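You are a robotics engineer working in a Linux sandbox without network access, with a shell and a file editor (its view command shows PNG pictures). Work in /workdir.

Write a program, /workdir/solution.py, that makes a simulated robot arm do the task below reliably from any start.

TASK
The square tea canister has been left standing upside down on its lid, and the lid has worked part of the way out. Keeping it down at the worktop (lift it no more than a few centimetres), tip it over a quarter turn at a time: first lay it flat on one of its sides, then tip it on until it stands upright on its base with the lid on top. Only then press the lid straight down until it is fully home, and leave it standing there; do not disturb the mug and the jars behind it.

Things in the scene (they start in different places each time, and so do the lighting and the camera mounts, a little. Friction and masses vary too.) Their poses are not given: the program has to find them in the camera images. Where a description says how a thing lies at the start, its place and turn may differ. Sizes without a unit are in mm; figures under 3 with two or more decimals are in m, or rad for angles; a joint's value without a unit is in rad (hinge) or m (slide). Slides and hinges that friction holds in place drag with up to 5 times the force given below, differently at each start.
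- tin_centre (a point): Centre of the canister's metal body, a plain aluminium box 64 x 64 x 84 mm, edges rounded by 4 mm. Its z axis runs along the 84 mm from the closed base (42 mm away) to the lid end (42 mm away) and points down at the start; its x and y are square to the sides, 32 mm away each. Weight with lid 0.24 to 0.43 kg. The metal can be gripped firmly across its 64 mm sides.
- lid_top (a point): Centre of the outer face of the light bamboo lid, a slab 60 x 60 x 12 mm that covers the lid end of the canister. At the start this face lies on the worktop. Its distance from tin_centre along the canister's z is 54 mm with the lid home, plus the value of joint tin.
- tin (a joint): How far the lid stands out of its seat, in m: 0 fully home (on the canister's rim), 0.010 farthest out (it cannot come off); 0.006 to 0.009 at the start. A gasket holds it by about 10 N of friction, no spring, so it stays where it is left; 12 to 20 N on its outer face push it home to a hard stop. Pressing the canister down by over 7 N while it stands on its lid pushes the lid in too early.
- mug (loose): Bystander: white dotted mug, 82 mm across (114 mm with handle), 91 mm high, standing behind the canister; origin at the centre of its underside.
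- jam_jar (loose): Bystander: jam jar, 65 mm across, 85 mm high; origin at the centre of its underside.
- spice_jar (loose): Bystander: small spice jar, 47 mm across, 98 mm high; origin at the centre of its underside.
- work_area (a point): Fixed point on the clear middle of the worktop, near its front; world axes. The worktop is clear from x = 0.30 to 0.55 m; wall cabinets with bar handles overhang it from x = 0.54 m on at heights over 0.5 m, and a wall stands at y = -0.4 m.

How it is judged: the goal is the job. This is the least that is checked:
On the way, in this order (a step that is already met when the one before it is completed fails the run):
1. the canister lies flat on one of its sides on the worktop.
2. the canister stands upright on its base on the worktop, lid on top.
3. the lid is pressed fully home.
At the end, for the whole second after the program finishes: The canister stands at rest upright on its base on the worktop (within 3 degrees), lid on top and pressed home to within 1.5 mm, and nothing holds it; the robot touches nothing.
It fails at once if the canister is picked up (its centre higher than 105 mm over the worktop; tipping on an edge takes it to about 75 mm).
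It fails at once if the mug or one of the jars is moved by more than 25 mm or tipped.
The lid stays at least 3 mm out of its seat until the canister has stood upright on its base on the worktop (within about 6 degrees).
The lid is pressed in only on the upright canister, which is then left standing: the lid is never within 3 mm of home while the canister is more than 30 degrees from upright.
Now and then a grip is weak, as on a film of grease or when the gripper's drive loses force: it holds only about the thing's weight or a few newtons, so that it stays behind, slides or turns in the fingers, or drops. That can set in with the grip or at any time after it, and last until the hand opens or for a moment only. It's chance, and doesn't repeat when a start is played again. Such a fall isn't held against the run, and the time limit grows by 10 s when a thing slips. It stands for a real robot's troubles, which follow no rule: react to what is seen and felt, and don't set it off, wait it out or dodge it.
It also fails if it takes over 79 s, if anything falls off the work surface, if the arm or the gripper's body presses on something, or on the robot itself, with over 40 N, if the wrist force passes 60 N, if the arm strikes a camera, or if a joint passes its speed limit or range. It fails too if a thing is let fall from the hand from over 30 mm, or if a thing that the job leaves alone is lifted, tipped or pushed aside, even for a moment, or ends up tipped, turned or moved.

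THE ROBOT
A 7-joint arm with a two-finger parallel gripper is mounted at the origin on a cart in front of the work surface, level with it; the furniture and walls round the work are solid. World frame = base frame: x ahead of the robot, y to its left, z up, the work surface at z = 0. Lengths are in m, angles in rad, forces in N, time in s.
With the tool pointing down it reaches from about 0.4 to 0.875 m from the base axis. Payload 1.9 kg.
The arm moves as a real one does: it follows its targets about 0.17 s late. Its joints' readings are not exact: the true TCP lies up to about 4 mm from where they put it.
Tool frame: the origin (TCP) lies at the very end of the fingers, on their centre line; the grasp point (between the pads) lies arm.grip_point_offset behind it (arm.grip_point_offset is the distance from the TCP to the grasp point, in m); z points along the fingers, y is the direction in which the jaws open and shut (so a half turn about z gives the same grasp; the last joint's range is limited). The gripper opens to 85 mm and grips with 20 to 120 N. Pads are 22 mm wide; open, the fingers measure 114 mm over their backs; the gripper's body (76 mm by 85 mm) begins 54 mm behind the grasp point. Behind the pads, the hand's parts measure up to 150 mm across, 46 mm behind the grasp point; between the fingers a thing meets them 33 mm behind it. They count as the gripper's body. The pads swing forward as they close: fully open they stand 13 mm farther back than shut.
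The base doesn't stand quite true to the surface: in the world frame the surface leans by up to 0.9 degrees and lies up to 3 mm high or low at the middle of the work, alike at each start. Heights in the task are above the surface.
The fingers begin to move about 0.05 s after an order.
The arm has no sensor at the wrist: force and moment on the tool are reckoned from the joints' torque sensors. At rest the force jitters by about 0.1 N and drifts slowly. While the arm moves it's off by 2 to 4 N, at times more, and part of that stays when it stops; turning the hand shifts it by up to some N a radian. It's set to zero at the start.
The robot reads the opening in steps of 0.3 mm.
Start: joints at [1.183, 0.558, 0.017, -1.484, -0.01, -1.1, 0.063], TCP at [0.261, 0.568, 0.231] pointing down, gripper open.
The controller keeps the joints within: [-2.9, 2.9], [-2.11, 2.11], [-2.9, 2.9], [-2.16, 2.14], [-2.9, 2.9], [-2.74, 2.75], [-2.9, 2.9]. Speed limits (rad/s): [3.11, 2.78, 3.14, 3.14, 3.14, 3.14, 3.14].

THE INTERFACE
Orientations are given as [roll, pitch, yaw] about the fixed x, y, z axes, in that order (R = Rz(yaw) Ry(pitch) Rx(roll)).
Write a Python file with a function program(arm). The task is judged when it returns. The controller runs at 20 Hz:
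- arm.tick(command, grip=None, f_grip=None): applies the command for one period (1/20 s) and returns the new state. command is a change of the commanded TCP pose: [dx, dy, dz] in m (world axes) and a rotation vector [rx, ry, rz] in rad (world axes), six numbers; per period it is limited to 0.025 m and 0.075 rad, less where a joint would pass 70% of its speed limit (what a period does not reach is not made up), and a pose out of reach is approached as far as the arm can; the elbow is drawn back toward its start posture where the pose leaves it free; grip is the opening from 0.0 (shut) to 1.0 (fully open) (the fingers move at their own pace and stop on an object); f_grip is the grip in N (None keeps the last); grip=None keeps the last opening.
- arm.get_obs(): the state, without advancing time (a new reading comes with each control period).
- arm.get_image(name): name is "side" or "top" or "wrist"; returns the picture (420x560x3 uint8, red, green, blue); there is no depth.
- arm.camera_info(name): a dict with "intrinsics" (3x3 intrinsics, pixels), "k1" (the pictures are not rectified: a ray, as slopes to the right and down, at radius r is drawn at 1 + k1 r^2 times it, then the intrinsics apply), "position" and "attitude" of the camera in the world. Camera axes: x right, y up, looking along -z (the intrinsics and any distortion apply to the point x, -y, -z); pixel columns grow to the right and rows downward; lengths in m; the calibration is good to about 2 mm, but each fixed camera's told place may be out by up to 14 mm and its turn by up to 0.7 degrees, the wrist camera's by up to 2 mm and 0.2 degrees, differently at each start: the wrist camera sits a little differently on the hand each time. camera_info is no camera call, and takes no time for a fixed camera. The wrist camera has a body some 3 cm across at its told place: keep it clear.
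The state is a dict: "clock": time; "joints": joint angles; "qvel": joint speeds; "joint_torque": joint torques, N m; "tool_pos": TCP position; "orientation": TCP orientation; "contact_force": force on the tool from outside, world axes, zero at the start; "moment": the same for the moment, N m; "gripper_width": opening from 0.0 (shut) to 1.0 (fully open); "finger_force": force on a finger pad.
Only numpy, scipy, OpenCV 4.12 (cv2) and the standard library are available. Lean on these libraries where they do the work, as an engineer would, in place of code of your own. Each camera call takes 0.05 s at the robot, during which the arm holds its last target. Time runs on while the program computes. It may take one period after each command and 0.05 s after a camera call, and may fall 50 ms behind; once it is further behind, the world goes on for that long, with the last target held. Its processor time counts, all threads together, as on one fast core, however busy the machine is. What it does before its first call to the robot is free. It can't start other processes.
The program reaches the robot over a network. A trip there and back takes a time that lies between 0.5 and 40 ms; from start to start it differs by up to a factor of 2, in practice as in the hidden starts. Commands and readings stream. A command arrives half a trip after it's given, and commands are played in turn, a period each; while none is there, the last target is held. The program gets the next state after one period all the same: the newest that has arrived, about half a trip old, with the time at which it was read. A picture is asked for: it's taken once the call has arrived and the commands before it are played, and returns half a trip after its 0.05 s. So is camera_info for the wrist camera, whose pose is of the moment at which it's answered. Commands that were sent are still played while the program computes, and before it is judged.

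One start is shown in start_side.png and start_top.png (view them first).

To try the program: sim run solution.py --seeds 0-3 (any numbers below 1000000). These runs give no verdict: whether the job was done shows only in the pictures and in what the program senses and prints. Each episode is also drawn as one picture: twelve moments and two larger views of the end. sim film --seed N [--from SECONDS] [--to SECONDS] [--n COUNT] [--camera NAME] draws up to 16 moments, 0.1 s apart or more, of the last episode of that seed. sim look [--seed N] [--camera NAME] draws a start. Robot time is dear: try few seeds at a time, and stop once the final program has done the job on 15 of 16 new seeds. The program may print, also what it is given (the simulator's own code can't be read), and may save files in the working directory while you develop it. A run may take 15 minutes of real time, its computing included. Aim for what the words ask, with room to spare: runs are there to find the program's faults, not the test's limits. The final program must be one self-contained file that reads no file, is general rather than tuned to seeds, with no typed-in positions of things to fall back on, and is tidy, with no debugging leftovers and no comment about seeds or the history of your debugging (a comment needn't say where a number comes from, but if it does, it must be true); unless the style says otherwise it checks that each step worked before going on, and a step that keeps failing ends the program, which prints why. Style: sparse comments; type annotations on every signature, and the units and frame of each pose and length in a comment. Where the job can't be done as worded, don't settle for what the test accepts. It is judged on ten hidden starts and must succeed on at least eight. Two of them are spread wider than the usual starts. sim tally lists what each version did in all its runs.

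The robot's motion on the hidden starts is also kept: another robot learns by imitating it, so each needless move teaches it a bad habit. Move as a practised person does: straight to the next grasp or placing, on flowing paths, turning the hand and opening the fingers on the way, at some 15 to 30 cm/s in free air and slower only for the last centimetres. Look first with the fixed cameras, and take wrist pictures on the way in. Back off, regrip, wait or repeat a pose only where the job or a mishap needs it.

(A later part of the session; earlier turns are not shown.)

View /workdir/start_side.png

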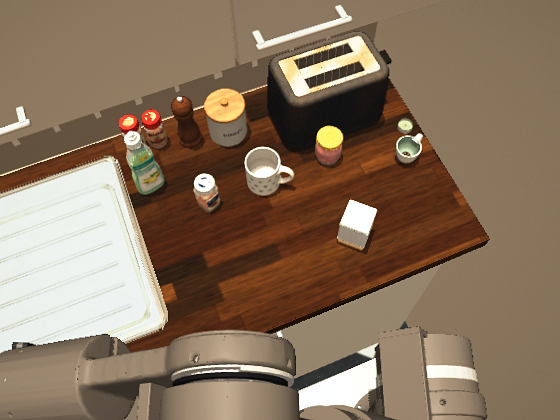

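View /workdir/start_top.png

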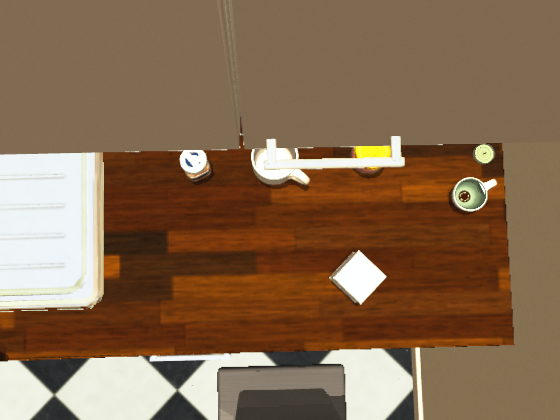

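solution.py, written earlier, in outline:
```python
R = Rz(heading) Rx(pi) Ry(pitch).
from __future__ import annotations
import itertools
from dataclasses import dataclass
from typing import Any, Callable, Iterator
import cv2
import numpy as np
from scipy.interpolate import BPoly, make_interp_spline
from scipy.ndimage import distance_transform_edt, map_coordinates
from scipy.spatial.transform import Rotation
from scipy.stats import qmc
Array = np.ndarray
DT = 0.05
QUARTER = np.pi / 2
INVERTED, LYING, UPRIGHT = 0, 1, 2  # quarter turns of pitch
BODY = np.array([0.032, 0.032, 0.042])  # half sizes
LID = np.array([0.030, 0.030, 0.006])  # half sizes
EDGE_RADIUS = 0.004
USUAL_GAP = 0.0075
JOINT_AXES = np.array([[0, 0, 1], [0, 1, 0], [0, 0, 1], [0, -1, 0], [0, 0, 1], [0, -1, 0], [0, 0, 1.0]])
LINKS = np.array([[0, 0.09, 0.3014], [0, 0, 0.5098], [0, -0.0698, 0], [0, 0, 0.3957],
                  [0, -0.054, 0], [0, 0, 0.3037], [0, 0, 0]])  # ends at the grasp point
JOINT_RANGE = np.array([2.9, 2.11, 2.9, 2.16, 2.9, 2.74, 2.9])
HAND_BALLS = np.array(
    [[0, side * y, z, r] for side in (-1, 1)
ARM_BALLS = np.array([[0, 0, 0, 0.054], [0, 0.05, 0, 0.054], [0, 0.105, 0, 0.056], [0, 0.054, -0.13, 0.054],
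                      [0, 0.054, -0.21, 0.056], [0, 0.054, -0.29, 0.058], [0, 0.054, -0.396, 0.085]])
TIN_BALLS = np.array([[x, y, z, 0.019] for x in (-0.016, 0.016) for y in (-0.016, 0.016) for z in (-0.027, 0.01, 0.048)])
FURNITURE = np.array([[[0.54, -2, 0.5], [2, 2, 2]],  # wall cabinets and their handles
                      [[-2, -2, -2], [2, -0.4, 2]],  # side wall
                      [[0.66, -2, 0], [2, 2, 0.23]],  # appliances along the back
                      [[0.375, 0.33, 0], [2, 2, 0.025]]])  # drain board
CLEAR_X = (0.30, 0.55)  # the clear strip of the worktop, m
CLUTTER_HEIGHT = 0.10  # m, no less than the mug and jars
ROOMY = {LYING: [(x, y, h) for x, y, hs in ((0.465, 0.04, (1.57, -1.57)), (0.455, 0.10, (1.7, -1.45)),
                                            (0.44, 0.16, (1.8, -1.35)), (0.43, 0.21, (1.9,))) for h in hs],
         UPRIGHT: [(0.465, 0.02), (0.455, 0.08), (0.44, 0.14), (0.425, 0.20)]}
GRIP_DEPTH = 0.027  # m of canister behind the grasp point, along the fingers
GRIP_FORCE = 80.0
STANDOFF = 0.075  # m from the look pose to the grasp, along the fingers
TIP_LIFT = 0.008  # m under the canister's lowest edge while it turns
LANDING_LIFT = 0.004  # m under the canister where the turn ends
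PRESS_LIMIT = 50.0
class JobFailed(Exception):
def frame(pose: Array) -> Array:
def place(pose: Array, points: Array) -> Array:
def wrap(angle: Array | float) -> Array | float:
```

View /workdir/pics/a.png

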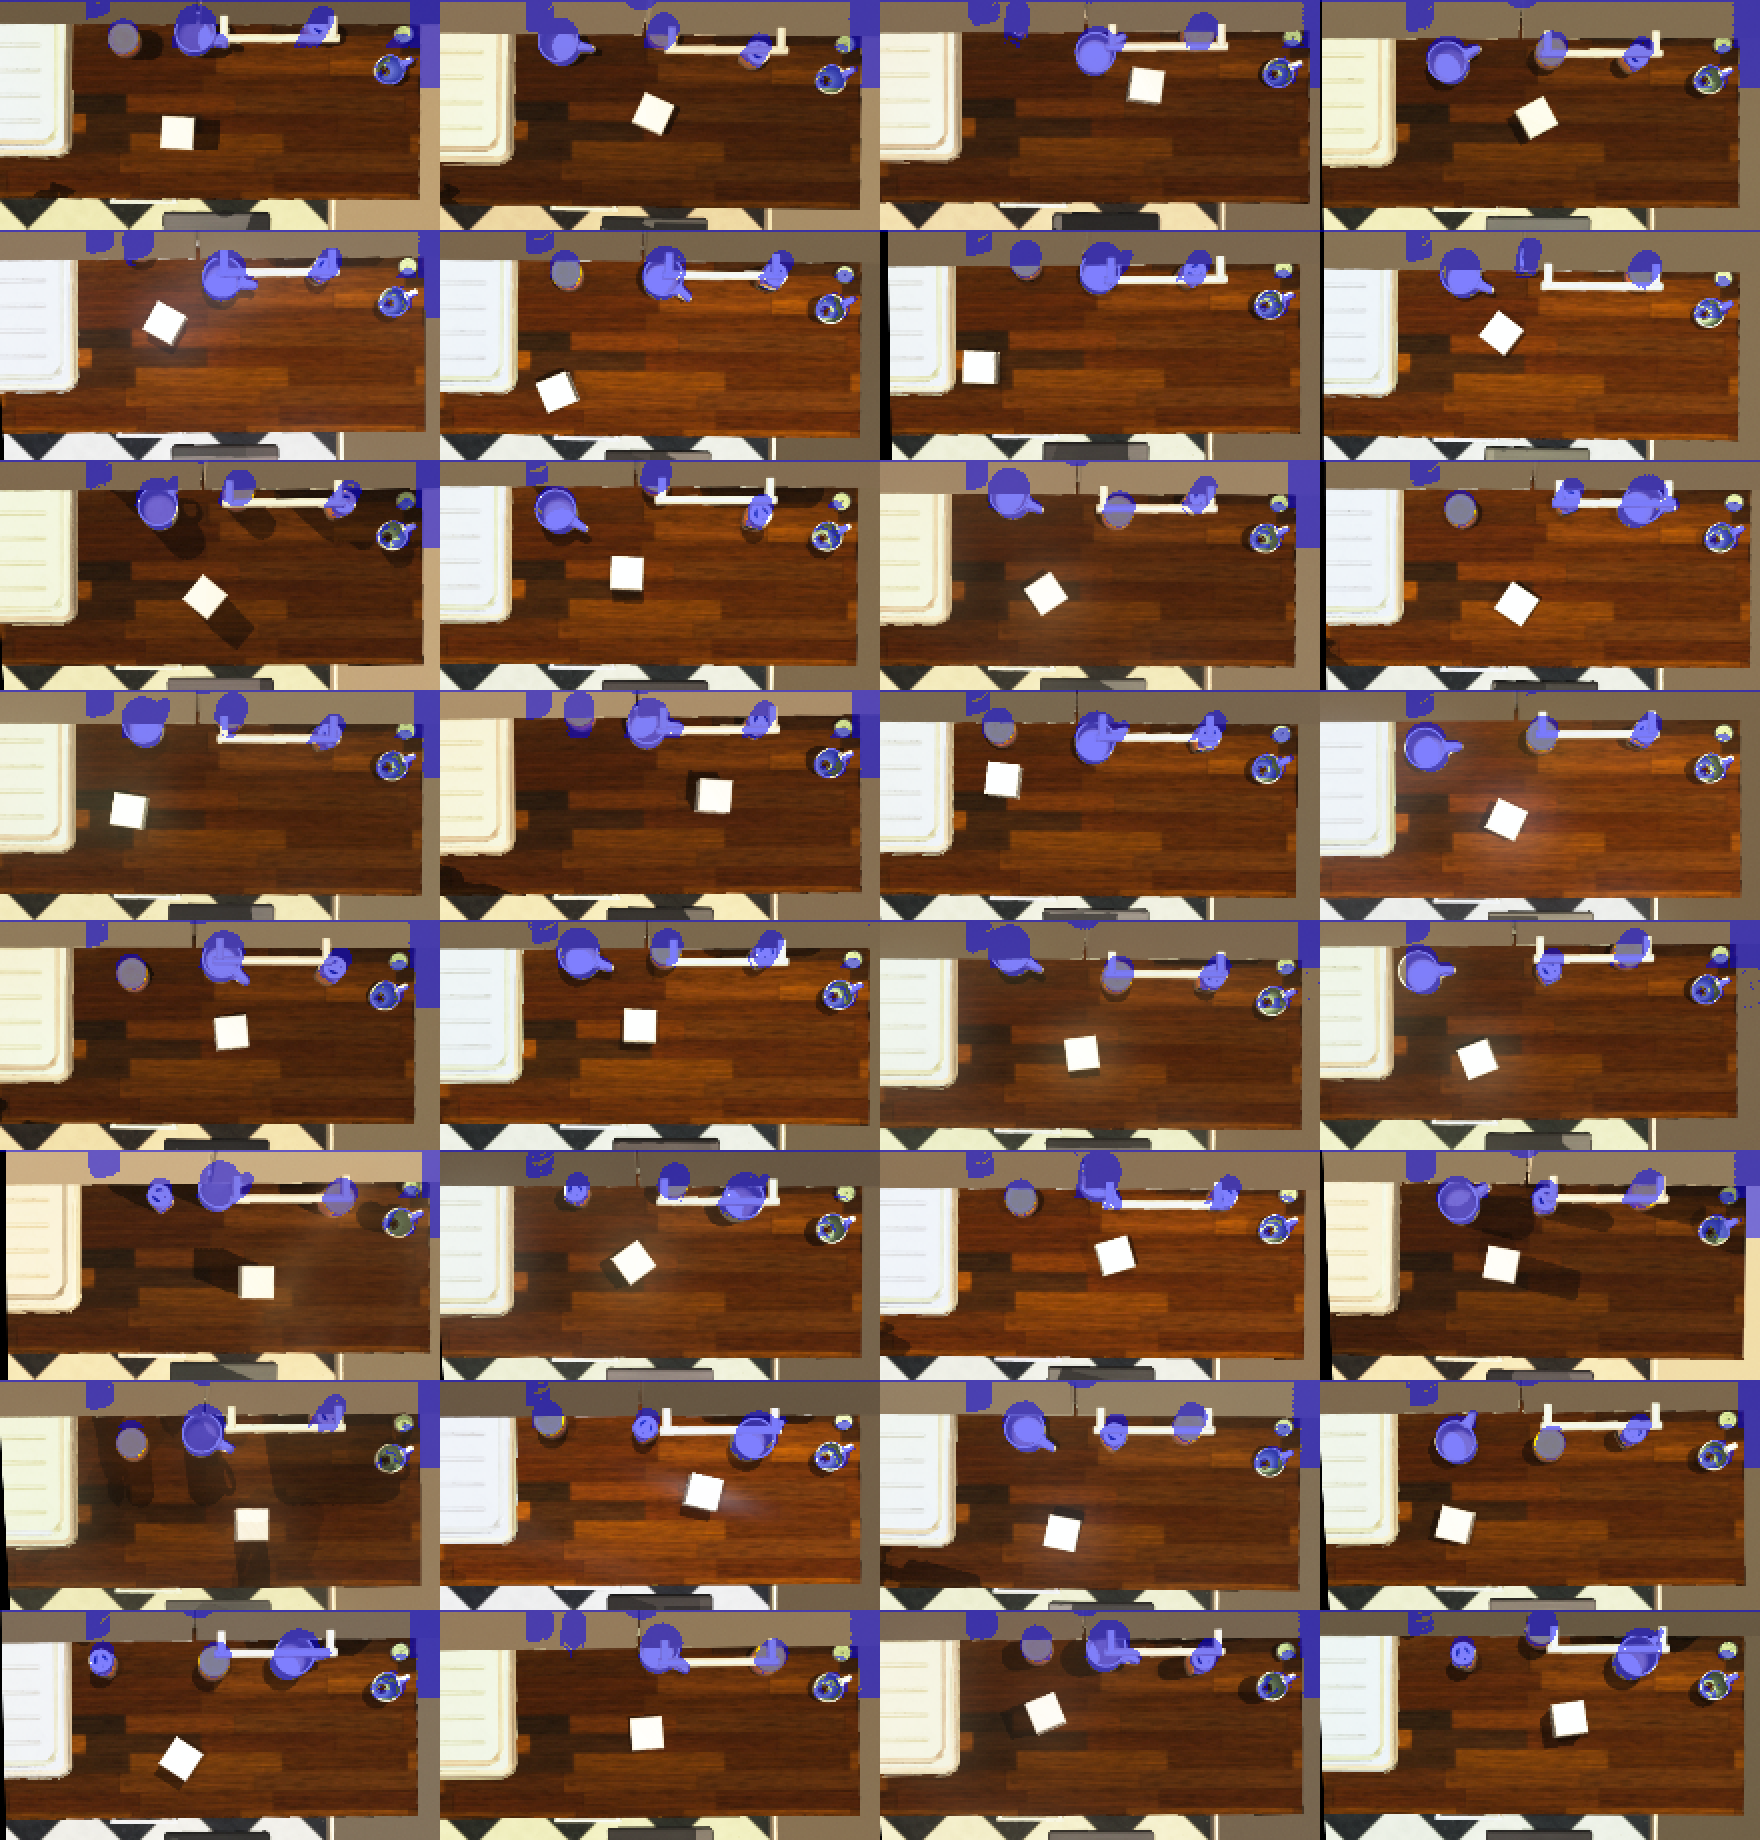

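```bash
cd /workdir; cat > t2.py <<'E'
import pickle,glob,numpy as np,sys
import solution as s
from solution import *
np.set_printoptions(precision=3,suppress=True,linewidth=170)
S=pickle.load(open('d/S.pkl','rb'))
q0=np.array([1.183,0.558,0.017,-1.484,-0.01,-1.1,0.063]);h0=np.array([.2608,.5676,.2304+.0187,1.14,0])
def hz(joints,hands,tins,clutter):
    states, arm = track(joints, hands);hand = place(hands, HAND_BALLS[:, :3])
    sh=[0.028 - clutter.clearance(arm, ARM_BALLS[:, 3]),0.016 - clutter.clearance(hand, HAND_BALLS[:, 3]),0.016 - (hand[..., 2] - HAND_BALLS[:, 3]).min(-1),0.2 * (np.abs(states) - JOINT_RANGE + [0.2, 0.2, 0.2, 0.04, 0.2, 0.2, 0.2]).max(-1)]
    H=sum(np.maximum(x.max(1),0) for x in sh)
    seen=set()
    for i in np.argsort(H):
        k=(hands[i,14,3].round(2),hands[i,14,4].round(2))
        if k in seen: continue
        seen.add(k); print('  ',k[0],k[1],hands[i,24],[(int(x[i].max()*1000),int(x[i].argmax())) for x in sh],np.abs(states[i]).max(0))
        if len(seen)>4:break
    return H*0
s.hazard=hz
for i in [1,4,7,11,15,24,28]:
    print(i,S[i][0]);plan_tip(S[i][0],h0,q0,False,S[i][1])
# cabinet edges: overlay
Ds=[pickle.load(open(f,'rb')) for f in sorted(glob.glob('d/p_*'))]
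mk=lambda im,c:View(im,c,c['position'],attitude(c))
from scipy.optimize import least_squares
def tri(i,a,b):
    T,Sd=mk(*Ds[i]['top']),mk(*Ds[i]['side']);r=least_squares(lambda p:np.r_[T.project(p)-a,Sd.project(p)-b],[.5,0,.5]);print(r.x,r.fun)
tri(0,(271,152),(265,65));tri(0,(407,147),(356,36));tri(0,(248,130),(246,80))
tri(1,(286,162),(247,54));tri(1,(426,163),(337,26));tri(1,(262,143),(228,72))
tri(2,(274,157),(273,53));tri(2,(412,154),(364,31));tri(2,(250,137),(249,72))
E
python3 t2.py
```

```text
1 [ 0.48   0.052  0.062 -0.417 -0.     0.007]
   1.15 -0.7 [0.458 0.079 0.048 1.7   0.871] [(4, 25), (-32, 14), (-20, 24), (11, 21)] [1.184 0.901 0.811 2.179 0.375 1.31  2.165]
   1.15 -0.5 [0.437 0.19  0.047 1.9   1.071] [(15, 10), (-38, 14), (-18, 24), (17, 20)] [1.184 1.044 0.879 2.206 0.447 1.128 2.211]
   -1.99 -0.3 [ 0.436  0.179  0.046 -1.35   1.271] [(41, 11), (-2, 25), (-9, 24), (-36, 14)] [1.468 1.674 0.998 1.939 1.041 1.23  2.09 ]
   -1.99 -0.5 [ 0.465  0.061  0.047 -1.57   1.071] [(42, 9), (-41, 20), (-18, 24), (-27, 14)] [1.228 1.581 1.036 1.984 1.233 1.097 1.945]
   -1.99 -0.7 [ 0.435  0.181  0.048 -1.35   0.871] [(44, 8), (-42, 22), (-20, 24), (-21, 14)] [1.426 1.435 1.001 2.012 1.362 1.131 1.878]
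4 [ 0.523  0.149  0.062 -0.5    0.     0.007]
   1.07 -0.7 [0.458 0.079 0.048 1.7   0.871] [(21, 8), (-6, 12), (-20, 24), (8, 21)] [1.184 0.991 0.819 2.162 0.381 1.56  2.158]
   2.64 -0.7 [0.445 0.139 0.048 1.8   0.871] [(-8, 24), (-26, 25), (-20, 24), (31, 12)] [1.184 1.114 1.113 2.275 2.158 1.549 0.847]
   2.64 -0.3 [0.436 0.191 0.046 1.9   1.271] [(41, 19), (-11, 23), (-9, 24), (-1, 13)] [1.184 1.163 0.823 2.113 0.658 1.097 2.358]
   1.07 -0.5 [0.437 0.19  0.047 1.9   1.071] [(32, 9), (-18, 12), (-18, 24), (12, 21)] [1.184 1.051 0.9   2.181 0.447 1.339 2.188]
   -2.07 -0.3 [ 0.436  0.179  0.046 -1.35   1.271] [(53, 11), (-2, 25), (-9, 24), (-55, 24)] [1.456 1.634 0.942 1.842 1.043 1.225 2.144]
7 [ 0.501  0.115  0.062 -0.654 -0.     0.007]
   -2.23 -0.3 [ 0.436  0.179  0.046 -1.35   1.271] [(31, 11), (-2, 25), (-9, 24), (-38, 14)] [1.453 1.626 0.931 1.929 1.116 1.224 2.155]
   -2.23 -0.5 [ 0.465  0.061  0.047 -1.57   1.071] [(32, 10), (-14, 22), (-18, 24), (-16, 13)] [1.211 1.522 0.956 2.039 1.43  1.103 2.032]
   2.49 -0.7 [0.437 0.189 0.048 1.9   0.871] [(-25, 24), (-13, 21), (-20, 24), (32, 12)] [1.196 1.093 1.107 2.285 2.038 1.517 0.792]
   2.49 -0.3 [0.436 0.191 0.046 1.9   1.271] [(29, 25), (-6, 21), (-9, 24), (6, 13)] [1.184 1.168 0.84  2.151 0.633 1.097 2.342]
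   -2.23 -0.7 [ 0.465  0.062  0.048 -1.57   0.871] [(39, 8), (-22, 23), (-20, 24), (4, 12)] [1.184 1.391 0.945 2.142 1.677 1.145 1.923]
11 [ 0.42   0.084  0.062 -0.585  0.     0.007]
   -2.16 -0.3 [ 0.436  0.179  0.046 -1.35   1.271] [(15, 24), (-2, 25), (-9, 24), (0, 14)] [1.455 1.632 0.94  2.125 1.19  1.225 2.147]
   -2.16 -0.5 [ 0.435  0.181  0.047 -1.35   1.071] [(-17, 9), (-30, 25), (-18, 24), (16, 14)] [1.443 1.513 0.943 2.204 1.469 1.11  2.058]
   -2.16 -0.7 [ 0.435  0.181  0.048 -1.35   0.871] [(-2, 8), (-39, 21), (-20, 24), (29, 13)] [1.411 1.388 0.937 2.266 1.622 1.123 1.95 ]
   0.99 -0.7 [0.437 0.189 0.048 1.9   0.871] [(-8, 9), (-40, 24), (-20, 24), (29, 21)] [1.184 0.916 0.9   2.269 0.357 1.358 2.063]
   0.99 -0.5 [0.437 0.19  0.047 1.9   1.071] [(2, 25), (-41, 24), (-18, 24), (36, 20)] [1.184 1.057 0.918 2.303 0.48  1.158 2.167]
15 [ 0.448  0.105  0.062 -0.435 -0.     0.007]
   -2.01 -0.5 [ 0.465  0.061  0.047 -1.57   1.071] [(16, 10), (-29, 25), (-18, 24), (-5, 14)] [1.222 1.556 1.004 2.091 1.336 1.098 1.981]
   -2.01 -0.3 [ 0.436  0.179  0.046 -1.35   1.271] [(17, 24), (-2, 25), (-9, 24), (-18, 14)] [1.461 1.65  0.964 2.027 1.098 1.227 2.123]
   1.14 -0.7 [0.437 0.189 0.048 1.9   0.871] [(-8, 9), (-21, 14), (-20, 24), (20, 21)] [1.184 0.912 0.887 2.224 0.339 1.355 2.076]
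   -2.01 -0.7 [ 0.435  0.181  0.048 -1.35   0.871] [(24, 9), (-23, 23), (-20, 24), (3, 14)] [1.418 1.409 0.966 2.137 1.486 1.136 1.917]
   1.14 -0.5 [0.437 0.19  0.047 1.9   1.071] [(3, 10), (-41, 14), (-18, 24), (24, 20)] [1.184 1.051 0.9   2.244 0.448 1.16  2.188]
24 [ 0.418 -0.026  0.061  0.005  0.     0.007]
   1.58 -0.7 [0.445 0.139 0.048 1.8   0.871] [(-18, 25), (-8, 25), (-20, 24), (21, 19)] [1.184 0.906 0.881 2.226 0.649 1.126 2.097]
   1.58 -0.5 [0.437 0.19  0.047 1.9   1.071] [(-4, 25), (-8, 25), (-18, 24), (23, 18)] [1.184 1.048 0.893 2.237 0.527 1.097 2.196]
   -1.57 -0.3 [ 0.436  0.179  0.046 -1.35   1.271] [(32, 24), (-2, 25), (-9, 24), (-28, 15)] [1.485 1.758 1.115 1.977 0.873 1.249 1.979]
   -1.57 -0.7 [ 0.452  0.122  0.048 -1.45   0.871] [(34, 8), (-19, 25), (-20, 24), (-36, 17)] [1.332 1.51  1.105 1.937 0.982 1.336 1.748]
   -1.57 -0.5 [ 0.465  0.061  0.047 -1.57   1.071] [(35, 10), (-4, 24), (-18, 24), (-33, 16)] [1.242 1.655 1.136 1.95  0.944 1.162 1.841]
28 [ 0.41   0.116  0.062 -0.579 -0.     0.007]
   -2.15 -0.3 [ 0.436  0.179  0.046 -1.35   1.271] [(12, 24), (-2, 25), (-9, 24), (5, 14)] [1.45  1.616 0.917 2.145 1.211 1.224 2.168]
   -2.15 -0.5 [ 0.465  0.061  0.047 -1.57   1.071] [(0, 24), (-29, 22), (-18, 24), (23, 14)] [1.21  1.518 0.952 2.236 1.529 1.097 2.038]
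   0.99 -0.7 [0.437 0.189 0.048 1.9   0.871] [(-13, 9), (-50, 25), (-20, 24), (30, 21)] [1.184 0.917 0.907 2.274 0.357 1.386 2.055]
   -0.58 -0.5 [ 0.465  0.061  0.047 -1.57   1.071] [(36, 12), (-30, 14), (-18, 24), (-15, 18)] [1.263 1.683 1.172 2.044 0.618 1.283 1.805]
   -2.15 -0.7 [ 0.435  0.181  0.048 -1.35   0.871] [(-11, 8), (-51, 24), (-20, 24), (38, 13)] [1.403 1.368 0.908 2.313 1.698 1.127 1.982]
[0.556 0.062 0.558] [-3.908 -1.277  5.625 -0.099]
[ 0.557 -0.093  0.563] [-3.591 -1.336  5.382 -0.287]
[0.593 0.085 0.492] [-3.142 -0.996  4.516 -0.047]
[0.558 0.055 0.532] [-0.508 -0.149  0.734 -0.082]
[ 0.558 -0.104  0.532] [-1.175 -0.392  1.77  -0.273]
[0.591 0.08  0.467] [-0.722 -0.205  1.037 -0.107]
[0.546 0.052 0.567] [-2.262 -0.741  3.328  0.08 ]
[ 0.549 -0.102  0.571] [-2.339 -0.866  3.594 -0.066]
[0.581 0.078 0.494] [-3.485 -1.107  5.093  0.171]
```

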